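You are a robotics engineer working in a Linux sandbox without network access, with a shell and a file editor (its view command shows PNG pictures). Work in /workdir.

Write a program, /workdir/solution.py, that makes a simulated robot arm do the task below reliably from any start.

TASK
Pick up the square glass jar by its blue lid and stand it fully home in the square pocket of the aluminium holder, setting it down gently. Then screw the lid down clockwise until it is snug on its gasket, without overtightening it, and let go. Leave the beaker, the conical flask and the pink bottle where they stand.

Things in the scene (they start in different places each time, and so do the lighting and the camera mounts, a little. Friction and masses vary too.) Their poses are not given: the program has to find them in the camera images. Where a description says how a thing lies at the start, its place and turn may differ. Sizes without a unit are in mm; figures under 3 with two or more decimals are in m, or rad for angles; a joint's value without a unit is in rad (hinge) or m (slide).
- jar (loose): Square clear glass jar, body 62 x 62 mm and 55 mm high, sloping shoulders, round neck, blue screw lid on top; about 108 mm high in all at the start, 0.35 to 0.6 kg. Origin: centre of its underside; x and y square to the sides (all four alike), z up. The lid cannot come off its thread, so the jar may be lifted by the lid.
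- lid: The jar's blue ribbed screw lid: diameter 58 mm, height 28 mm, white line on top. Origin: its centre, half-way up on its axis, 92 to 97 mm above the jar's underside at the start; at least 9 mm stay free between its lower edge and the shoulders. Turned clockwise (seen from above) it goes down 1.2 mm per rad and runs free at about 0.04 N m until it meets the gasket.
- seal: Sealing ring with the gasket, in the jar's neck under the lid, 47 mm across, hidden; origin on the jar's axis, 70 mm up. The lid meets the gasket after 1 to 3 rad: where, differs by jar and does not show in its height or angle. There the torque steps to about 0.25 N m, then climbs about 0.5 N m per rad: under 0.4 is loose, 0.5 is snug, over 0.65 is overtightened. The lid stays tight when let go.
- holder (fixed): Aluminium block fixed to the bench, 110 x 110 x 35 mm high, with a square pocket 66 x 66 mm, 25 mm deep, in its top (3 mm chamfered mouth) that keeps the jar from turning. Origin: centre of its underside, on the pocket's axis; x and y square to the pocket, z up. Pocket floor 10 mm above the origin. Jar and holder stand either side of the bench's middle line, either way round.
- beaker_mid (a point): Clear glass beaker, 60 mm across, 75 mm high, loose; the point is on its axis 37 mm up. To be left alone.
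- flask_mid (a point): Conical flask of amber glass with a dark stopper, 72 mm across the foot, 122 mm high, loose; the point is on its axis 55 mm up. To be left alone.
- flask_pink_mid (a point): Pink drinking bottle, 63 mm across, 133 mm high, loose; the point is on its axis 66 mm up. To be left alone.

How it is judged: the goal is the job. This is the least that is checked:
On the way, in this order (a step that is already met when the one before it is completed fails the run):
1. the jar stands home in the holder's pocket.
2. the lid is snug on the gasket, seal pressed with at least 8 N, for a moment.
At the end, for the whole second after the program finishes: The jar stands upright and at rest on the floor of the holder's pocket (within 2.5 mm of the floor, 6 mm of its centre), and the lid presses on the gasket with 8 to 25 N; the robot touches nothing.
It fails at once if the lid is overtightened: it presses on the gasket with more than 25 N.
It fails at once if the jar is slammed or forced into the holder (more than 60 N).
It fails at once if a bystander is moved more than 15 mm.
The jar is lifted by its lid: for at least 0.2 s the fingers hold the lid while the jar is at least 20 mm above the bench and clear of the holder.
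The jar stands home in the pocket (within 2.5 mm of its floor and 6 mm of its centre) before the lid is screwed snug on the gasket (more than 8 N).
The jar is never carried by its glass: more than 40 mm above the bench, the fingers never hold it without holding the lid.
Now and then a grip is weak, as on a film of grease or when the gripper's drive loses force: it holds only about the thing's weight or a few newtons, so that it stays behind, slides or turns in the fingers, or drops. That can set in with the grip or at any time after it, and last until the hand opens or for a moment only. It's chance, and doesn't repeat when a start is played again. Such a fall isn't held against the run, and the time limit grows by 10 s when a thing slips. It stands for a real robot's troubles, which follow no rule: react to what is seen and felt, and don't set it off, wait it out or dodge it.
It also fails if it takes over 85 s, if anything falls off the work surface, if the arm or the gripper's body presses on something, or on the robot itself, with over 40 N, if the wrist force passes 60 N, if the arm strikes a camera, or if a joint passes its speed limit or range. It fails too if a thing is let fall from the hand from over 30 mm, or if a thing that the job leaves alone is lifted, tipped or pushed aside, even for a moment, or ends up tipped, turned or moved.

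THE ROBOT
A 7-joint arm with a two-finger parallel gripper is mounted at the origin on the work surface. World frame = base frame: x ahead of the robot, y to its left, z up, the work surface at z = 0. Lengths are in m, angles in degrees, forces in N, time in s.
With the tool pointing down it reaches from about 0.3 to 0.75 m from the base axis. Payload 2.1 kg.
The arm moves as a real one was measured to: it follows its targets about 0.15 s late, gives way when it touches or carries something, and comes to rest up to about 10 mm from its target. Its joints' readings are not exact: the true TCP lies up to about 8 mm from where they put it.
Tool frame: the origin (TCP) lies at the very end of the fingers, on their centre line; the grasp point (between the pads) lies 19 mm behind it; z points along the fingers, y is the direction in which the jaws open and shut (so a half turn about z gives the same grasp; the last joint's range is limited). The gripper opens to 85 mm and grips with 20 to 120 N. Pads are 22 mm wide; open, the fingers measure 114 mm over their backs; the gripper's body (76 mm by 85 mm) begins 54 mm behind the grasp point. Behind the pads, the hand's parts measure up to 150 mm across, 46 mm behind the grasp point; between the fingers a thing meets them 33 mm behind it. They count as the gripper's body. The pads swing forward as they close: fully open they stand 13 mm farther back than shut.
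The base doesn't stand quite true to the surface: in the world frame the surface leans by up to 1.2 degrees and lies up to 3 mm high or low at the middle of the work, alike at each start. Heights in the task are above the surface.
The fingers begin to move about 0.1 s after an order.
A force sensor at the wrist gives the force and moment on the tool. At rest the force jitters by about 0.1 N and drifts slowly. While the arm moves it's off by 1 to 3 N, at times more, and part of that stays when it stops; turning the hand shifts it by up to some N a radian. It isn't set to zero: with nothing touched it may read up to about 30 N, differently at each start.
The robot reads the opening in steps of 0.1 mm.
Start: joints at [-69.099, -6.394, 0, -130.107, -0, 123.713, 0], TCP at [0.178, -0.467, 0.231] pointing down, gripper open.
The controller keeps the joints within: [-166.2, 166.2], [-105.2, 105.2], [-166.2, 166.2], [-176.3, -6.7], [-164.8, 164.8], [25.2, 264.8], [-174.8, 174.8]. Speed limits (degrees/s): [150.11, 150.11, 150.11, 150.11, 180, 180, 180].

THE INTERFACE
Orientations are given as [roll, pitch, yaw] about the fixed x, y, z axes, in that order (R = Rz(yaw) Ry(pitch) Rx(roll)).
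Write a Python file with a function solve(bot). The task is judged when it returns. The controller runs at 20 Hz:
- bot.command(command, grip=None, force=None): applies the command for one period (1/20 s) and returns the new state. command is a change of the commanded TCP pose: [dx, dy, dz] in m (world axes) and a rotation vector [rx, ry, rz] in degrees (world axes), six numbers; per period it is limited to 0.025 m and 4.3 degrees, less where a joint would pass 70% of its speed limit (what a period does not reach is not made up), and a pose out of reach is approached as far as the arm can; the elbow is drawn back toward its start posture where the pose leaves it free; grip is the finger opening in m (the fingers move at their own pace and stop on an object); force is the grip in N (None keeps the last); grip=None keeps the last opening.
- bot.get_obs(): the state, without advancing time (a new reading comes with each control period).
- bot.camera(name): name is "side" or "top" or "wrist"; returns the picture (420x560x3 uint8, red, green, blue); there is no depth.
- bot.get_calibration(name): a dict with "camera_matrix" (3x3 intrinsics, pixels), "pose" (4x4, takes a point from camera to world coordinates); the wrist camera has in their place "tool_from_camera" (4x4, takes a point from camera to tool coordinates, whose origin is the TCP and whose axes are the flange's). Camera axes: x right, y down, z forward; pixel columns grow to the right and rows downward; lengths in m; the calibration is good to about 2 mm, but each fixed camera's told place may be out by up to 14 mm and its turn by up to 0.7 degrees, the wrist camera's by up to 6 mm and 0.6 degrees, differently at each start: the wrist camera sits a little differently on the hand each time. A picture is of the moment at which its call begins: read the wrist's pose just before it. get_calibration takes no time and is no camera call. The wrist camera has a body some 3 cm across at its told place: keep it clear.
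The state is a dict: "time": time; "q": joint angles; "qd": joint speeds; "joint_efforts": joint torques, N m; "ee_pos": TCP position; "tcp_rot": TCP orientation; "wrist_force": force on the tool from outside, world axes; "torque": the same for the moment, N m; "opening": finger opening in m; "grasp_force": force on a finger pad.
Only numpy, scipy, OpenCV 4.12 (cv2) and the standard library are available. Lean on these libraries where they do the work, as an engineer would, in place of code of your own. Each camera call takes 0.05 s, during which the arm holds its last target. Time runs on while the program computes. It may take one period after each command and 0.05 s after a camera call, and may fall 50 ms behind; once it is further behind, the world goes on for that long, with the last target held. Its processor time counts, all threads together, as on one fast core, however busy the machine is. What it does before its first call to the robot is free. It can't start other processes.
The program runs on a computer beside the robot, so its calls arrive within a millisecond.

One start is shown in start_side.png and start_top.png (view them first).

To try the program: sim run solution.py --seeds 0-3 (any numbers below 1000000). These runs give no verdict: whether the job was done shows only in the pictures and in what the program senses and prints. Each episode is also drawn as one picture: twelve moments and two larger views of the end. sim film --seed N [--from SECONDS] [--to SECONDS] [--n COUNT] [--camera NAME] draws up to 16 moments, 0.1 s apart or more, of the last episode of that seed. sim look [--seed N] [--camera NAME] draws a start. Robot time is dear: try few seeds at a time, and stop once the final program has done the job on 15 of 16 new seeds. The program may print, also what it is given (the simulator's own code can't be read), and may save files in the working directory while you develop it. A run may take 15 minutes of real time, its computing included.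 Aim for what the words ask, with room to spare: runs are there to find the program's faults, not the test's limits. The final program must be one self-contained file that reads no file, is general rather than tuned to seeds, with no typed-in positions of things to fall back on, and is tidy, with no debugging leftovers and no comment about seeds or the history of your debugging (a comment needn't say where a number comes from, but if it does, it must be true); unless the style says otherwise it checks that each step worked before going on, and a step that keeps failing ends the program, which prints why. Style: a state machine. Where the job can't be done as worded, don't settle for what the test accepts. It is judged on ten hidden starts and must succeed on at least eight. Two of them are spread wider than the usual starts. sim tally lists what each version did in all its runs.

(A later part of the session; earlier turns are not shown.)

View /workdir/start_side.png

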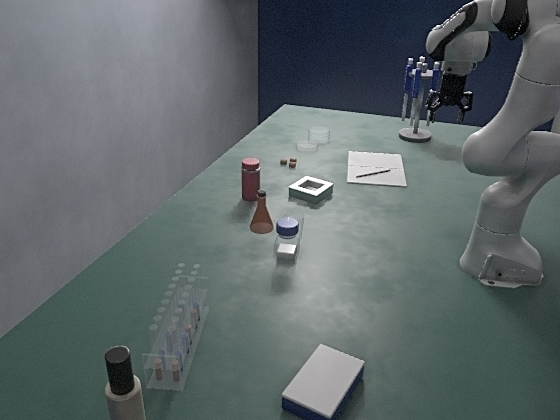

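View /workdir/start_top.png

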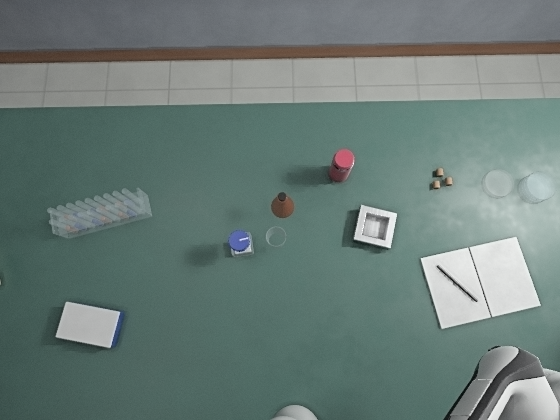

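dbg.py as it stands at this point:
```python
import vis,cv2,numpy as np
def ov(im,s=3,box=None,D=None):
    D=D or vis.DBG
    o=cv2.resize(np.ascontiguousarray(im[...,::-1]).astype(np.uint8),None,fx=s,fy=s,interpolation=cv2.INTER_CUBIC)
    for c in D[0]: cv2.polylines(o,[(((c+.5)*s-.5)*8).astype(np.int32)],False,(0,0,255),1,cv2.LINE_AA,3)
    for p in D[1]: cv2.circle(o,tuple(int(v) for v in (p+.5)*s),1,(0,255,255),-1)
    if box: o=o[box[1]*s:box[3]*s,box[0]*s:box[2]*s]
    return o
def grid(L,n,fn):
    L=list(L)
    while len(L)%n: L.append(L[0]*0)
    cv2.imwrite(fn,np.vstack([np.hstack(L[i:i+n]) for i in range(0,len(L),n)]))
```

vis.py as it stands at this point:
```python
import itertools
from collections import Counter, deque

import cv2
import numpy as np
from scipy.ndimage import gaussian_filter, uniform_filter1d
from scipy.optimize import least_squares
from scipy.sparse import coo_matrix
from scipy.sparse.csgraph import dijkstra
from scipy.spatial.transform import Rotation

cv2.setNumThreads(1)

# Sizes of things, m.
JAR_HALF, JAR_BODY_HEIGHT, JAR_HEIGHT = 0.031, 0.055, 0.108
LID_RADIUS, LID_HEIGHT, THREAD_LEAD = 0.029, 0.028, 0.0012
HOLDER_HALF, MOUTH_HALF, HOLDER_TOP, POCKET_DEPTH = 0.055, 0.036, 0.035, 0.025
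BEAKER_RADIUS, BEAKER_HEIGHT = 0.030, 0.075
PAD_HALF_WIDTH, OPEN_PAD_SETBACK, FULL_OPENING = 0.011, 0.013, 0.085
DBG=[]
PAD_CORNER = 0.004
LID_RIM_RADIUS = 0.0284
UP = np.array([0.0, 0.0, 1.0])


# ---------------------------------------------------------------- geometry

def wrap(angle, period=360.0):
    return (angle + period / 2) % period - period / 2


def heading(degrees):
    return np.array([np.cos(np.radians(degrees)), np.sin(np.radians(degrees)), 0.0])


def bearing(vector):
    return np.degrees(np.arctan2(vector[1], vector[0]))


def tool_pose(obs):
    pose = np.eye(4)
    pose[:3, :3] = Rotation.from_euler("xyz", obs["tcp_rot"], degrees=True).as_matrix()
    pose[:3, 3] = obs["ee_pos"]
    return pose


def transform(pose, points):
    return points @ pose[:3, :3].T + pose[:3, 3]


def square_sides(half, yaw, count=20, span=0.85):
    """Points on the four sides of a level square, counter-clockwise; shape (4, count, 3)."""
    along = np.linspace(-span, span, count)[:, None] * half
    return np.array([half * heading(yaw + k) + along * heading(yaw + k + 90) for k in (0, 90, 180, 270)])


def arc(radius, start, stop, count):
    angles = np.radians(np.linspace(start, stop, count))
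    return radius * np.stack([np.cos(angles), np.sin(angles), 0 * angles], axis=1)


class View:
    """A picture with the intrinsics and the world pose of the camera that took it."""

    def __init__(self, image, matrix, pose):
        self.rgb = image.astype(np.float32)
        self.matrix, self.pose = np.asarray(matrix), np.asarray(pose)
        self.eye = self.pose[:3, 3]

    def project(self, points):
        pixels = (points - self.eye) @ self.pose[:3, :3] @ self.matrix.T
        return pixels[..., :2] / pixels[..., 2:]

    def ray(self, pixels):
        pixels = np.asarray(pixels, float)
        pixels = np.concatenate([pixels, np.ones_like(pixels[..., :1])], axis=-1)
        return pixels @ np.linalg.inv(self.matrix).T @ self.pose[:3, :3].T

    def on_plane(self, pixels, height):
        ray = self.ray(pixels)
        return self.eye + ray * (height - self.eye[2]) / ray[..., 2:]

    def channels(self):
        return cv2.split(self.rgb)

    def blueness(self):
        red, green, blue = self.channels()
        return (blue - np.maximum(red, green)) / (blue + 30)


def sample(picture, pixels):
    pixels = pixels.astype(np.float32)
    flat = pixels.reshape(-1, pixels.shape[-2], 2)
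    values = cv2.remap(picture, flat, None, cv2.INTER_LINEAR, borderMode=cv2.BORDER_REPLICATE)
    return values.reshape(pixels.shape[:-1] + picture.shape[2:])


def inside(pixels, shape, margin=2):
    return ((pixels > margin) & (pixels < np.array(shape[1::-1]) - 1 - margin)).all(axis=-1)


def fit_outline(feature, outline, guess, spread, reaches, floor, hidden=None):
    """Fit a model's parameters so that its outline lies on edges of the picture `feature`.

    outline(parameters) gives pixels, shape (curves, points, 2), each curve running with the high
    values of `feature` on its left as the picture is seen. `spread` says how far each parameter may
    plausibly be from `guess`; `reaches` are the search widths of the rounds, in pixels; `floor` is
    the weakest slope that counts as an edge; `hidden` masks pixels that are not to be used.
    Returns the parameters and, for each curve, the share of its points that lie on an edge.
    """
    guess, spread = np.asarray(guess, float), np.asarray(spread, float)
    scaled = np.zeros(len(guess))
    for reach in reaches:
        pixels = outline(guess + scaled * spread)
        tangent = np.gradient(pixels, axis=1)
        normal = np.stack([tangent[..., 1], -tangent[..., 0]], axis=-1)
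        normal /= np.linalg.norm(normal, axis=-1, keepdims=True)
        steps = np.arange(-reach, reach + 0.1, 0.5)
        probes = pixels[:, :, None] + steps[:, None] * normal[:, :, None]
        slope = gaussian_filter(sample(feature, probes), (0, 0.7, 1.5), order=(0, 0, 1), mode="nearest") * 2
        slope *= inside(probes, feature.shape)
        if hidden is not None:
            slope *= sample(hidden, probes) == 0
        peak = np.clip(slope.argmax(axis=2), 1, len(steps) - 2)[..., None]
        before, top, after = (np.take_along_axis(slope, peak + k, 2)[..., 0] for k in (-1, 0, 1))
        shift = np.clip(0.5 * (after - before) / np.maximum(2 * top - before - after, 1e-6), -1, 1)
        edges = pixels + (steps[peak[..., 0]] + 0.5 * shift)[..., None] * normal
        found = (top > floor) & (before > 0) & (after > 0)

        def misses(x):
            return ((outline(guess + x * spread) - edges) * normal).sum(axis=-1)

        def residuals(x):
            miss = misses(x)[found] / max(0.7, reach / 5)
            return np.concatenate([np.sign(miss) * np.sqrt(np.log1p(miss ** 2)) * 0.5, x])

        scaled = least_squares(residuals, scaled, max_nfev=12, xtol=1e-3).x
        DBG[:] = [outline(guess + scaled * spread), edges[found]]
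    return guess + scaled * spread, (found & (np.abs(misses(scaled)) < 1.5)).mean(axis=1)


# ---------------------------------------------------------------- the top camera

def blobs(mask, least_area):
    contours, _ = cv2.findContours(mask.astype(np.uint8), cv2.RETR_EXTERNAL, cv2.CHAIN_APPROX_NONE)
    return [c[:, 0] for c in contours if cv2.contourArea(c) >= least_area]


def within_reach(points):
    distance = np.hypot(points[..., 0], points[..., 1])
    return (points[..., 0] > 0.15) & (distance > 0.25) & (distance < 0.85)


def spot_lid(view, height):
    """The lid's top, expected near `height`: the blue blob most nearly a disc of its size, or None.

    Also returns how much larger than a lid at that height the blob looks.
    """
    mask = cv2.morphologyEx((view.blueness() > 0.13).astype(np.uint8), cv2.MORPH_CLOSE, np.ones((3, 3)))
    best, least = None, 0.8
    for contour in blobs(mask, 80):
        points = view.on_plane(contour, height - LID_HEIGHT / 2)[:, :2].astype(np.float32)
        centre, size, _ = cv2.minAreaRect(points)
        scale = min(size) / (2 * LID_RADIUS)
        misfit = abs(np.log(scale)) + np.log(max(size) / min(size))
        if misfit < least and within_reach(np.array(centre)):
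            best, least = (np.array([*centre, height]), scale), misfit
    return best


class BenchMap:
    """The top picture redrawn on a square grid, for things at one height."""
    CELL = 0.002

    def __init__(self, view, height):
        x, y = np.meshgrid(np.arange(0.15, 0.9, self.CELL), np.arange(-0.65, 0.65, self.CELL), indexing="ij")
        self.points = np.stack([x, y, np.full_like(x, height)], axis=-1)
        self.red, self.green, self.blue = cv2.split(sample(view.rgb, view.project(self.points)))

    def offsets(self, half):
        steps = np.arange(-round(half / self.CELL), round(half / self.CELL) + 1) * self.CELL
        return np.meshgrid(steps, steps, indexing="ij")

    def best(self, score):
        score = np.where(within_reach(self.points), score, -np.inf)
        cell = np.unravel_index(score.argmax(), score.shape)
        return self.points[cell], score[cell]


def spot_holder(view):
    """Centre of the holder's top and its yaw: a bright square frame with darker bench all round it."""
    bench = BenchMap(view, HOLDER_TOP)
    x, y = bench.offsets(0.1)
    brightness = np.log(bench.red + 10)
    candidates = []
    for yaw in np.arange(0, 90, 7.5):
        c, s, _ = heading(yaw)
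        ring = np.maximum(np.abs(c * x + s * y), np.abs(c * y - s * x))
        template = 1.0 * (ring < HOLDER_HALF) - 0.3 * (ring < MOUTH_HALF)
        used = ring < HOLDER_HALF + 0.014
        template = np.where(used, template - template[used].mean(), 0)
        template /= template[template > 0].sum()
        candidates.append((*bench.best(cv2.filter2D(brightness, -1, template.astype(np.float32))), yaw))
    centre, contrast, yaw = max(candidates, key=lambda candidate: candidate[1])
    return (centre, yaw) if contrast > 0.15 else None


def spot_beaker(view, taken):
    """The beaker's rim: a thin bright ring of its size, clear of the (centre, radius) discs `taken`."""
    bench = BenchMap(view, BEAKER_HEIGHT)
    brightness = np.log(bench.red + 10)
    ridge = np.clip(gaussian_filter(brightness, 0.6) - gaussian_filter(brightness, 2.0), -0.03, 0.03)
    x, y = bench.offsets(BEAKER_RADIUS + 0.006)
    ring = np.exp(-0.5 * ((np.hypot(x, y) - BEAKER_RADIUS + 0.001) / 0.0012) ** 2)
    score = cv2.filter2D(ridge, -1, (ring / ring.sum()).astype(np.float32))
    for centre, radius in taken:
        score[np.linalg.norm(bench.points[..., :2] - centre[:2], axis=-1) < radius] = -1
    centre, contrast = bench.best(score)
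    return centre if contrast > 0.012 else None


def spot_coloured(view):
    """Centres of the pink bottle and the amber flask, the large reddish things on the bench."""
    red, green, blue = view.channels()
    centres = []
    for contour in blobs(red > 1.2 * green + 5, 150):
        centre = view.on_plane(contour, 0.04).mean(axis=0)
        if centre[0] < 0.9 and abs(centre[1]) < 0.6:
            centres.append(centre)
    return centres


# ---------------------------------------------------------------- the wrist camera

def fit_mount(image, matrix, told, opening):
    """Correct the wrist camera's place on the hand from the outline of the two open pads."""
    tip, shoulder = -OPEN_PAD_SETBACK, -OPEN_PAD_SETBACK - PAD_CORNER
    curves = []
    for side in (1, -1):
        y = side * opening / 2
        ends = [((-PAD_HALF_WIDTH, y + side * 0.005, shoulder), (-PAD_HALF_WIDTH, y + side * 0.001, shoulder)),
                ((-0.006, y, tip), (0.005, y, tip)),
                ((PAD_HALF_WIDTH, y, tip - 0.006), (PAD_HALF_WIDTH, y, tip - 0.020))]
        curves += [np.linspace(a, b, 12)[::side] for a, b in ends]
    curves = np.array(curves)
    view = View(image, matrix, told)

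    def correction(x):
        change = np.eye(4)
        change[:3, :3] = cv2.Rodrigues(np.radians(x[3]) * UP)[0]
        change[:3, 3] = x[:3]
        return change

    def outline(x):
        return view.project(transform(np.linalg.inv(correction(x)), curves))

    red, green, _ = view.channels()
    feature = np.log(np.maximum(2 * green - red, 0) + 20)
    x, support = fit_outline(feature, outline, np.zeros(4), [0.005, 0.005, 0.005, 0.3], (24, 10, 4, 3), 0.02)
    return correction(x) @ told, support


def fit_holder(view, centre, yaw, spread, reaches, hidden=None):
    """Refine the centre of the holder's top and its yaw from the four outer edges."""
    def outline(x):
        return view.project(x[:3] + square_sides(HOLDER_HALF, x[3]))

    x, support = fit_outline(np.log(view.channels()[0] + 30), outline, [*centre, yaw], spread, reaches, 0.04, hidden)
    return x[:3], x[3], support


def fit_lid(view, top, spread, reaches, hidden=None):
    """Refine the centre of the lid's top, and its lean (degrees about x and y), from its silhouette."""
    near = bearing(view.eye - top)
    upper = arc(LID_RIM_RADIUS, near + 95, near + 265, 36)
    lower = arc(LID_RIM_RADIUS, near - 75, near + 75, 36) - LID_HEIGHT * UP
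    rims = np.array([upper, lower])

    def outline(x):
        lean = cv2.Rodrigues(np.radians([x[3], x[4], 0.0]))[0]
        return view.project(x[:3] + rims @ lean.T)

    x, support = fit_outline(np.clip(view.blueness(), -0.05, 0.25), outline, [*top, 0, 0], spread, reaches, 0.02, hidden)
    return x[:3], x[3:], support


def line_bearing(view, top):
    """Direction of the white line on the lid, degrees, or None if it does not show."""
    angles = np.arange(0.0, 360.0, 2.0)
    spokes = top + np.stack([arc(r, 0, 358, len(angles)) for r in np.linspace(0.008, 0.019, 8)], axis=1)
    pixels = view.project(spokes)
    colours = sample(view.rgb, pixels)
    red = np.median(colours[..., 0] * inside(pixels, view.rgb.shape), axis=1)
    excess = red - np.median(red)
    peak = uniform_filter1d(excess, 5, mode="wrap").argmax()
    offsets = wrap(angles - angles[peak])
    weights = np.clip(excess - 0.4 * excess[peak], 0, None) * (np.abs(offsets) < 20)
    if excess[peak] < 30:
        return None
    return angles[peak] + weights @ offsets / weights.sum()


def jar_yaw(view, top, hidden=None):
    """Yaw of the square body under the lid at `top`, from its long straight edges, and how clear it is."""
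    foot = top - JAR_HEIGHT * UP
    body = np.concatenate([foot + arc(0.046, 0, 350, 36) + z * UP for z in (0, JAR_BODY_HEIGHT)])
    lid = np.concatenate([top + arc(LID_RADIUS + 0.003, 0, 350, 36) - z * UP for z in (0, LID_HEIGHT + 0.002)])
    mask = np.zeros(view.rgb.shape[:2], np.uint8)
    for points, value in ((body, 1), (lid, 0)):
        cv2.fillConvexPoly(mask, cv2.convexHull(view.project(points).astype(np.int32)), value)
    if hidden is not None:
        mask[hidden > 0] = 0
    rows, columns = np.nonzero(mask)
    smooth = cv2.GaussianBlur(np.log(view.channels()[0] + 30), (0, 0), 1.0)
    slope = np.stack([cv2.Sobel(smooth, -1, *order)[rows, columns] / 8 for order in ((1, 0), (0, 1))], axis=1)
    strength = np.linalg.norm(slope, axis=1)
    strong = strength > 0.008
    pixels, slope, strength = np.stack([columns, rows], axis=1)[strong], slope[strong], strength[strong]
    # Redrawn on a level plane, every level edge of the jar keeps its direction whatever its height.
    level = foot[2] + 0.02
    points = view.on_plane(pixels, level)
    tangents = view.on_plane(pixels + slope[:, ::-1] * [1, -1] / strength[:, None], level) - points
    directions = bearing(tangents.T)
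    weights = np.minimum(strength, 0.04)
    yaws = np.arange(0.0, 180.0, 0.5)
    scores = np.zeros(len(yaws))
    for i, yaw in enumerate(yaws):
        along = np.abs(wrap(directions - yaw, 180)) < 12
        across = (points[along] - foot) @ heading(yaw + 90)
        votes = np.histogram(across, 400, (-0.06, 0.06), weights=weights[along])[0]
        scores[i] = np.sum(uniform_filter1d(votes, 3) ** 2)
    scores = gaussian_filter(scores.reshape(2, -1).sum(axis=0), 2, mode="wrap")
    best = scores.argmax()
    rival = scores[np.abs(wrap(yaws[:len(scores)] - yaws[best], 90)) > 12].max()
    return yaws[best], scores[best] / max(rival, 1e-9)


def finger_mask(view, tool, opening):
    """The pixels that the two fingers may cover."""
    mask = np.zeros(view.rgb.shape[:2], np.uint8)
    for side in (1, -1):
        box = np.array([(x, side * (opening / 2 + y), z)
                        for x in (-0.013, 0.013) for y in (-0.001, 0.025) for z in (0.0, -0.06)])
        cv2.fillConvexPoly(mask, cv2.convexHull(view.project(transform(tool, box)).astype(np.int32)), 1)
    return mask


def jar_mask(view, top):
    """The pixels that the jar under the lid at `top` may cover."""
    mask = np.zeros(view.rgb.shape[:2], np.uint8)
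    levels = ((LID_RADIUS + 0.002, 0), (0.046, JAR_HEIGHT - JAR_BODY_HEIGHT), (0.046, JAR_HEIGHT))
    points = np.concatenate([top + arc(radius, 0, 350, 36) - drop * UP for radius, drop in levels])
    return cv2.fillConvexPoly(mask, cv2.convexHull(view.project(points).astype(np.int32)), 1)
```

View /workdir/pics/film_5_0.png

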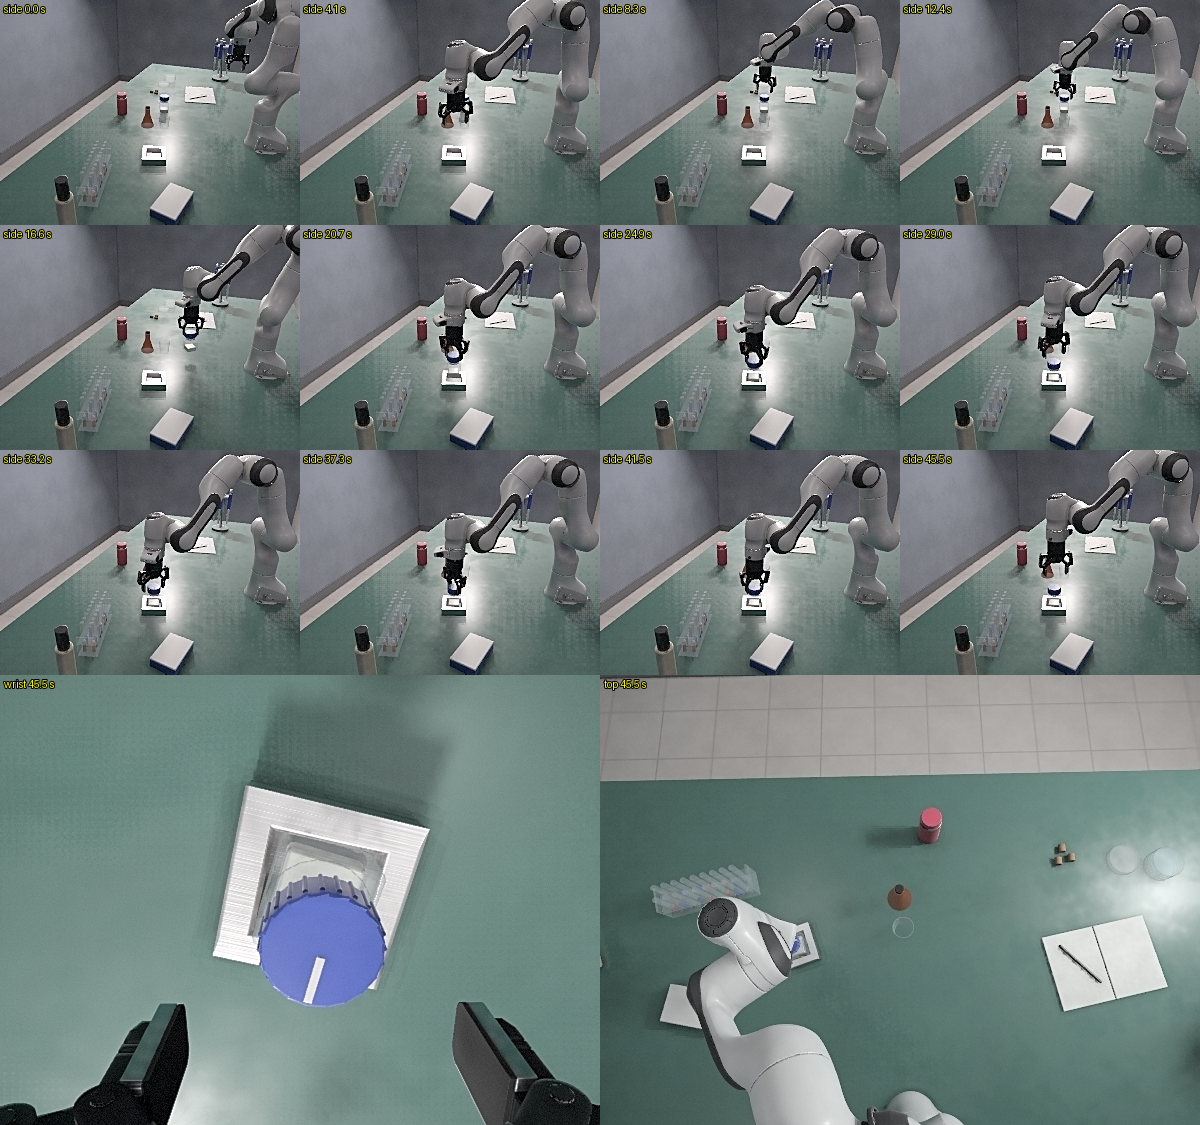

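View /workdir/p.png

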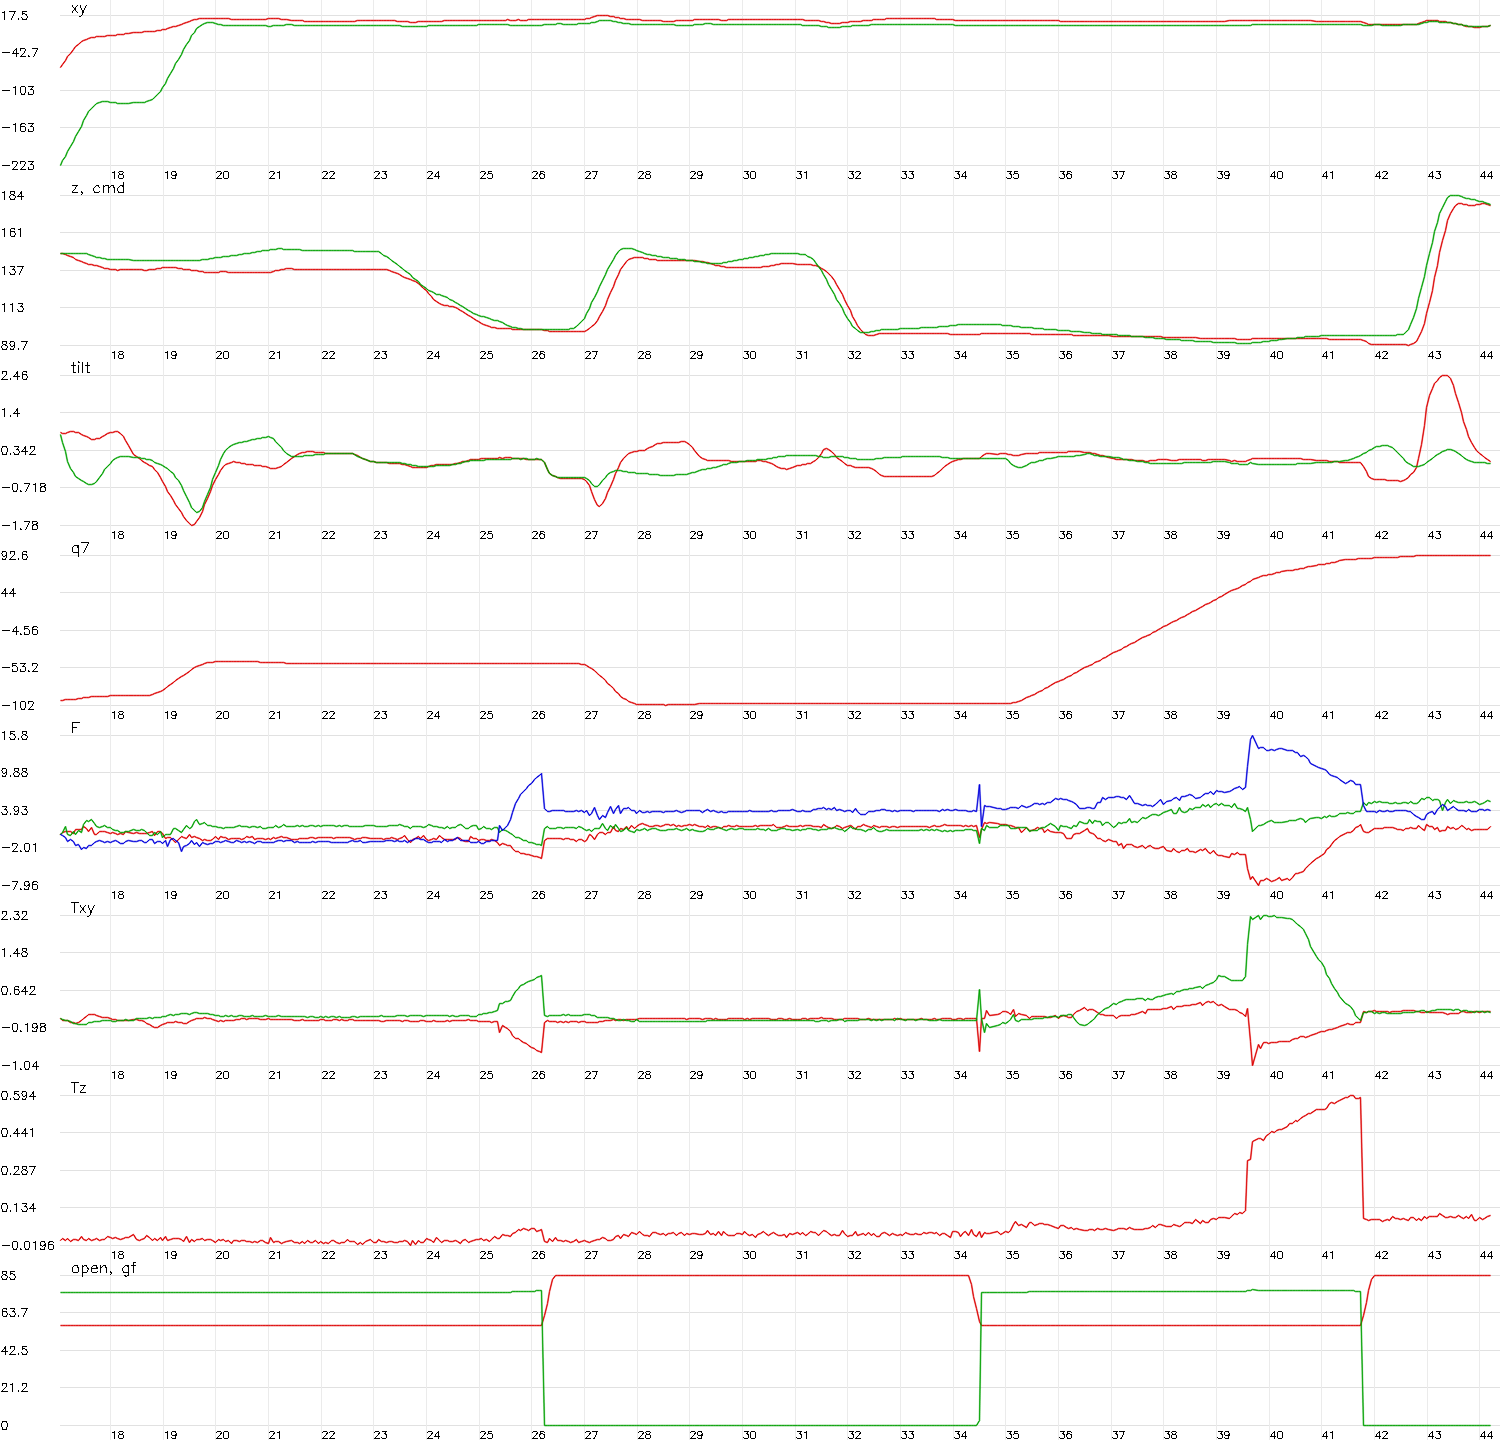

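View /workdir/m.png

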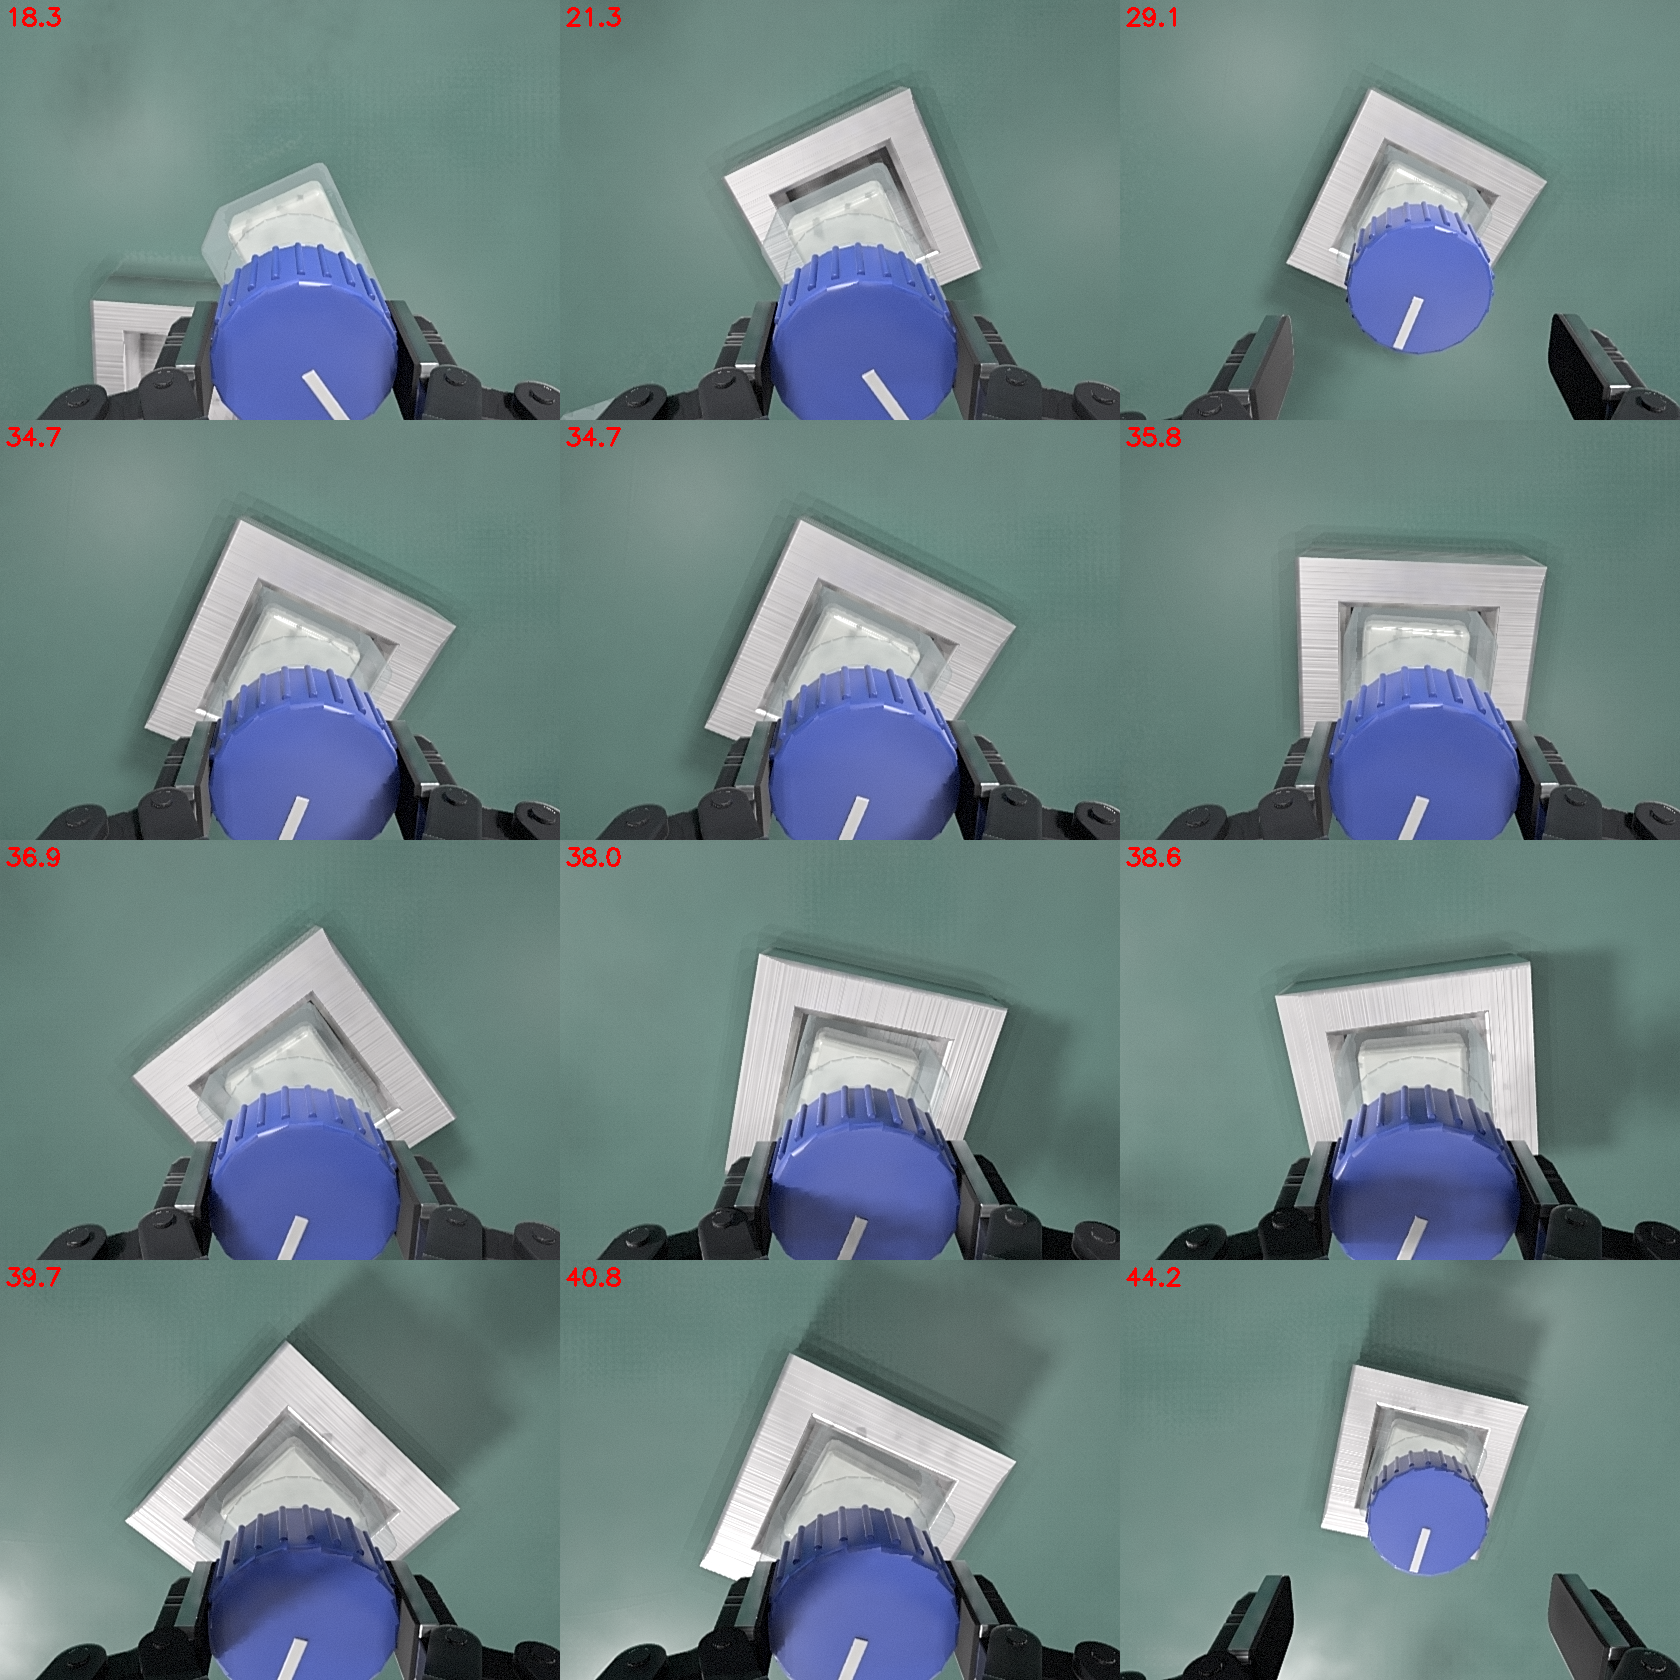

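```bash
cd /workdir; cat > t3.py <<'E'
from vis import *
from dbg import *
import pickle,glob
np.set_printoptions(precision=1,suppress=True,linewidth=150)
C,log,pics=pickle.load(open(sorted(glob.glob('d/r_*'))[0],'rb'))
W=[p for p in pics if p[0]=='wrist'];K=C['wrist']['camera_matrix']
m,s=fit_mount(np.mean([w[2] for w in W[:3]],0),K,C['wrist']['tool_from_camera'],.0854)
_,o,im=W[-1]; v=View(im,K,tool_pose(o)@m); print(o['ee_pos']*1e3,o['tcp_rot'])
sp=spot_lid(v,.1257); print(sp[0]*1e3,sp[1]); g=v.eye+(sp[0]-v.eye)/sp[1]; print(g*1e3)
print(fit_lid(v,g,[.01,.01,.02,1,1],(24,10,4,3)))
b=np.clip(v.blueness()*500+50,0,255)
grid([ov(im,4,(200,150,400,350)),ov(np.dstack([b]*3),4,(200,150,400,350))],2,'m.png')
E
python3 t3.py
```

View /workdir/m.png

```text
[459.1 312.4 177.6] [-180.    -0.   -58.9]
[468.6 308.8 125.7] 1.0585219695650296
[465.4 312.9 136.3]
(array([0.5, 0.3, 0.1]), array([0.1, 0. ]), array([0.8, 0.3]))
```

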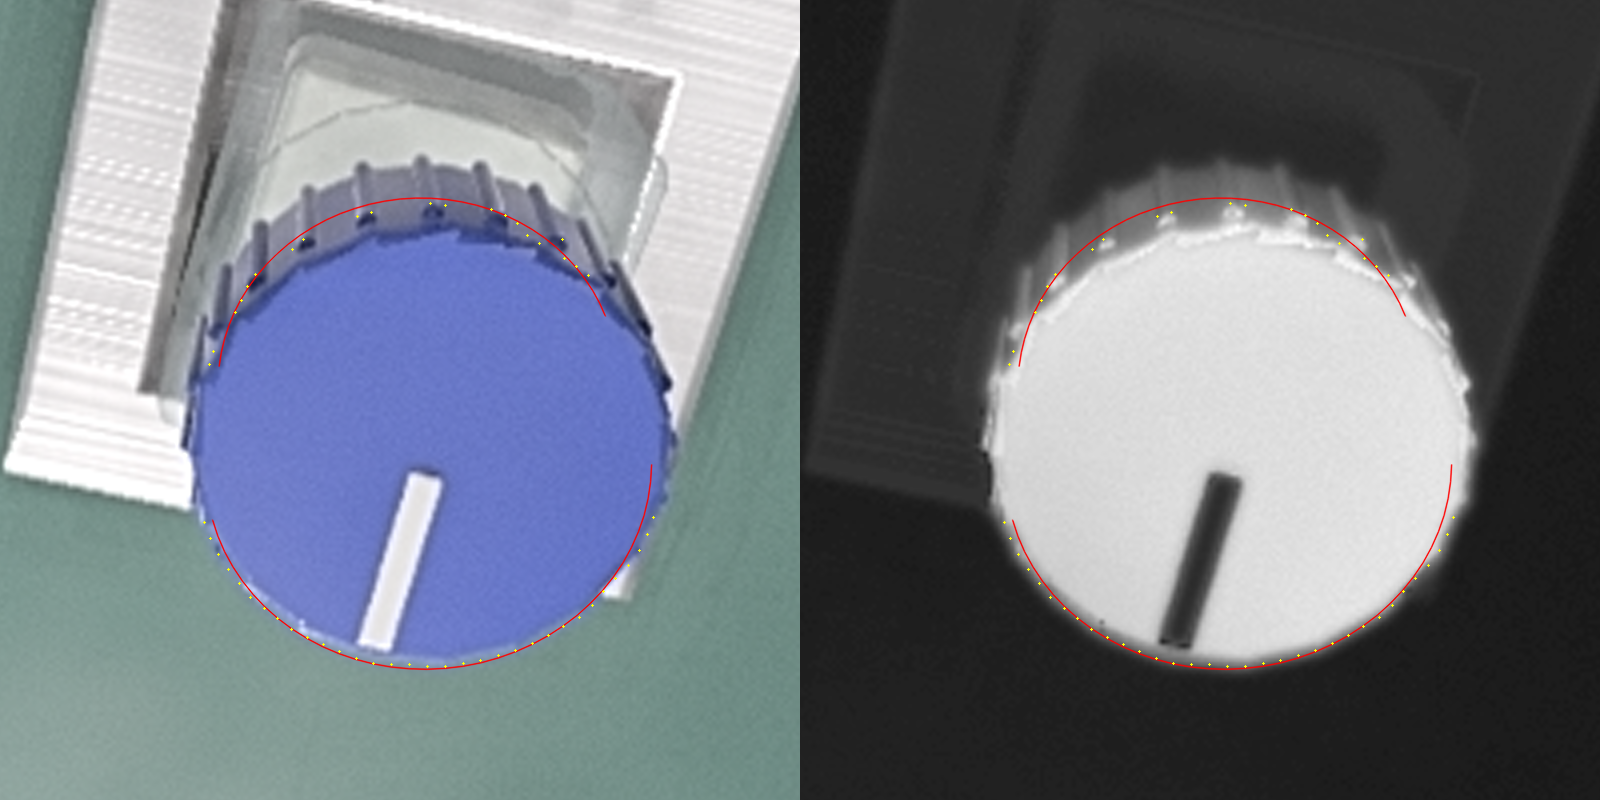

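```bash
cd /workdir; python3 - <<'E'
s=open('vis.py').read()
s=s.replace('''        red, green, blue = self.channels()
        return (blue - np.maximum(red, green)) / (blue + 30)''','''        red, green, blue = self.channels()
        return (blue - np.maximum(red, green)) / (blue + 30)''')
s=s.replace("np.clip(view.blueness(), -0.05, 0.25), outline, [*top, 0, 0], spread, reaches, 0.02, hidden)","np.clip(view.blueness(), 0.01, 0.12), outline, [*top, 0, 0], spread, reaches, 0.008, hidden)")
s=s.replace("view.blueness() > 0.13","view.blueness() > 0.1")
s=s.replace("scale = min(size) / (2 * LID_RADIUS)","scale = min(size) / (2 * LID_RADIUS + 0.003)")
open('vis.py','w').write(s)
E
cat > t4.py <<'E'
from vis import *
import vis
from dbg import *
import pickle,glob,time
np.set_printoptions(precision=1,suppress=True,linewidth=170)
def go(W,K,m,z):
    for o,im in W:
        v=View(im,K,tool_pose(o)@m); r=[]
        sp=spot_lid(v,z); g=v.eye+(sp[0]-v.eye)/sp[1]
        hid=finger_mask(v,tool_pose(o),o['opening'])
        for vis.LID_RIM_RADIUS in (.0284,.0290,.0287):
            c,l,s=fit_lid(v,g,[.01,.01,.02,1,1],(24,10,4,3),hid); r.append(c*1e3)
        c2,l2,s2=fit_lid(v,g,[.01,.01,.02,15,15],(24,10,4,3),hid)
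        print(g*1e3,*r,s,'|',c2*1e3,l2,s2)
    print()
for f in sorted(glob.glob('d/e1_*')):
    C,log,pics=pickle.load(open(f,'rb'))
    W=[p for p in pics if p[1]=='wrist']; K=C['wrist']['camera_matrix']; told=C['wrist']['tool_from_camera']
    m,s=fit_mount(np.mean([w[3] for w in W[:6]],0),K,told,.0854)
    go([w[2:] for w in W[5:9]],K,m,.108)
    top=View(pics[0][3],C['top']['camera_matrix'],C['top']['pose']);print(spot_lid(top,.108))
C,log,pics=pickle.load(open(sorted(glob.glob('d/r_*'))[0],'rb'))
W=[p for p in pics if p[0]=='wrist']
m,s=fit_mount(np.mean([w[2] for w in W[:3]],0),K,C['wrist']['tool_from_camera'],.0854)
go([w[1:] for w in W[4:] if w[1]['opening']>.08],K,m,.108)
E
python3 t4.py
```

```text
[414.1 312.5 121.9] [412.4 312.3 121.6] [414.  313.  117.4] [413.2 312.7 119.5] [1.  0.7] | [408.7 310.5 125. ] [ 3.2 -8.5] [1.  0.7]
[412.3 313.6 122.7] [412.3 314.  118.4] [413.7 314.7 115.4] [413.  314.3 116.9] [0.7 0.6] | [414.7 314.7 117.5] [-2.5  5.3] [0.7 0.7]
[411.7 314.  124.6] [412.2 313.8 119.5] [411.4 314.7 115.9] [411.8 314.2 117.7] [1.  0.6] | [414.2 311.5 121.5] [5.5 4.6] [1.  0.6]
[413.4 313.5 122. ] [413.1 313.7 118.8] [411.8 315.2 115.4] [412.5 314.5 117.1] [1.  0.8] | [411.8 315.2 117.1] [-2.6 -2.1] [1.  0.8]

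(array([0.4, 0.3, 0.1]), 0.994864423744014)
[ 568.4 -199.6  114.1] [ 567.2 -198.8  112.8] [ 568.8 -199.2  108.4] [ 568.  -199.   110.6] [1.  0.8] | [ 571.8 -200.5  107.6] [4.3 8.9] [1.  0.9]
[ 568.4 -197.3  113.9] [ 568.3 -197.3  110.2] [ 569.8 -197.7  106.9] [ 569.  -197.5  108.5] [1.  0.6] | [ 570.8 -198.   108. ] [1.2 4.8] [1.  0.6]
[ 568.6 -196.6  114.5] [ 568.2 -198.1  112.9] [ 568.6 -196.6  109.3] [ 568.4 -197.3  111.1] [1.  0.7] | [ 569.3 -194.5  109.4] [-6.3  2.8] [1.  0.7]
[ 568.6 -198.7  114.6] [ 568.6 -199.   111.9] [ 569.2 -196.9  108.5] [ 568.9 -197.9  110.2] [1.  0.8] | [ 569.1 -197.1  110.9] [-4.4  0.9] [1.  0.9]

(array([ 0.6, -0.2,  0.1]), 1.0134201557909854)
[ 391.8 -335.8  112.6] [ 390.1 -334.4  114.6] [ 391.3 -335.5  110.1] [ 390.7 -335.   112.3] [1.  0.8] | [ 394.2 -337.6  108.9] [5.6 8.6] [1.  0.8]
[ 391.9 -333.5  115.3] [ 391.8 -334.2  110.2] [ 393.  -335.1  107. ] [ 392.4 -334.6  108.6] [1.  0.6] | [ 393.4 -336.   108.1] [4.3 2.2] [1.  0.7]
[ 391.5 -334.6  116.1] [ 390.2 -335.7  114.1] [ 390.9 -334.5  110.6] [ 390.5 -335.1  112.4] [1.  0.8] | [ 392.4 -332.2  110.2] [-6.6  4.7] [1.  0.8]
[ 389.6 -336.2  115.5] [ 390.  -336.3  112.3] [ 391.2 -334.6  108.8] [ 390.6 -335.5  110.6] [1.  0.9] | [ 391.1 -334.5  111.4] [-4.9  2.9] [1. 1.]

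(array([ 0.4, -0.3,  0.1]), 1.058550643139198)
[ 568.7 -196.8  114.9] [ 568.7 -198.8  114.7] [ 568.8 -197.3  110.6] [ 568.7 -198.   112.7] [1.  0.8] | [ 569.3 -195.1  110.3] [-6.4  2.3] [1.  0.8]
[ 569.1 -197.3  116.8] [ 568.2 -197.3  111.7] [ 568.4 -195.7  108.7] [ 568.3 -196.5  110.1] [1.  0.5] | [ 568.8 -194.9  109.4] [-3.3  2.1] [1.  0.6]
[467.9 312.4 131.1] [468.8 312.8 127.9] [467.6 313.8 124.9] [468.2 313.3 126.4] [1.  0.5] | [467.2 314.  126.2] [-1.7 -3. ] [1.  0.7]
[467.8 312.5 131.1] [468.8 312.9 127.9] [467.7 313.8 125.1] [468.2 313.4 126.4] [1.  0.6] | [467.1 313.9 126.3] [-1.4 -3.6] [1.  0.7]
[466.6 310.7 128.8] [466.9 311.  123.8] [467.9 309.8 120.1] [467.4 310.4 122. ] [0.9 0.8] | [469.2 308.3 121.1] [5.8 5.1] [1.  0.9]
```

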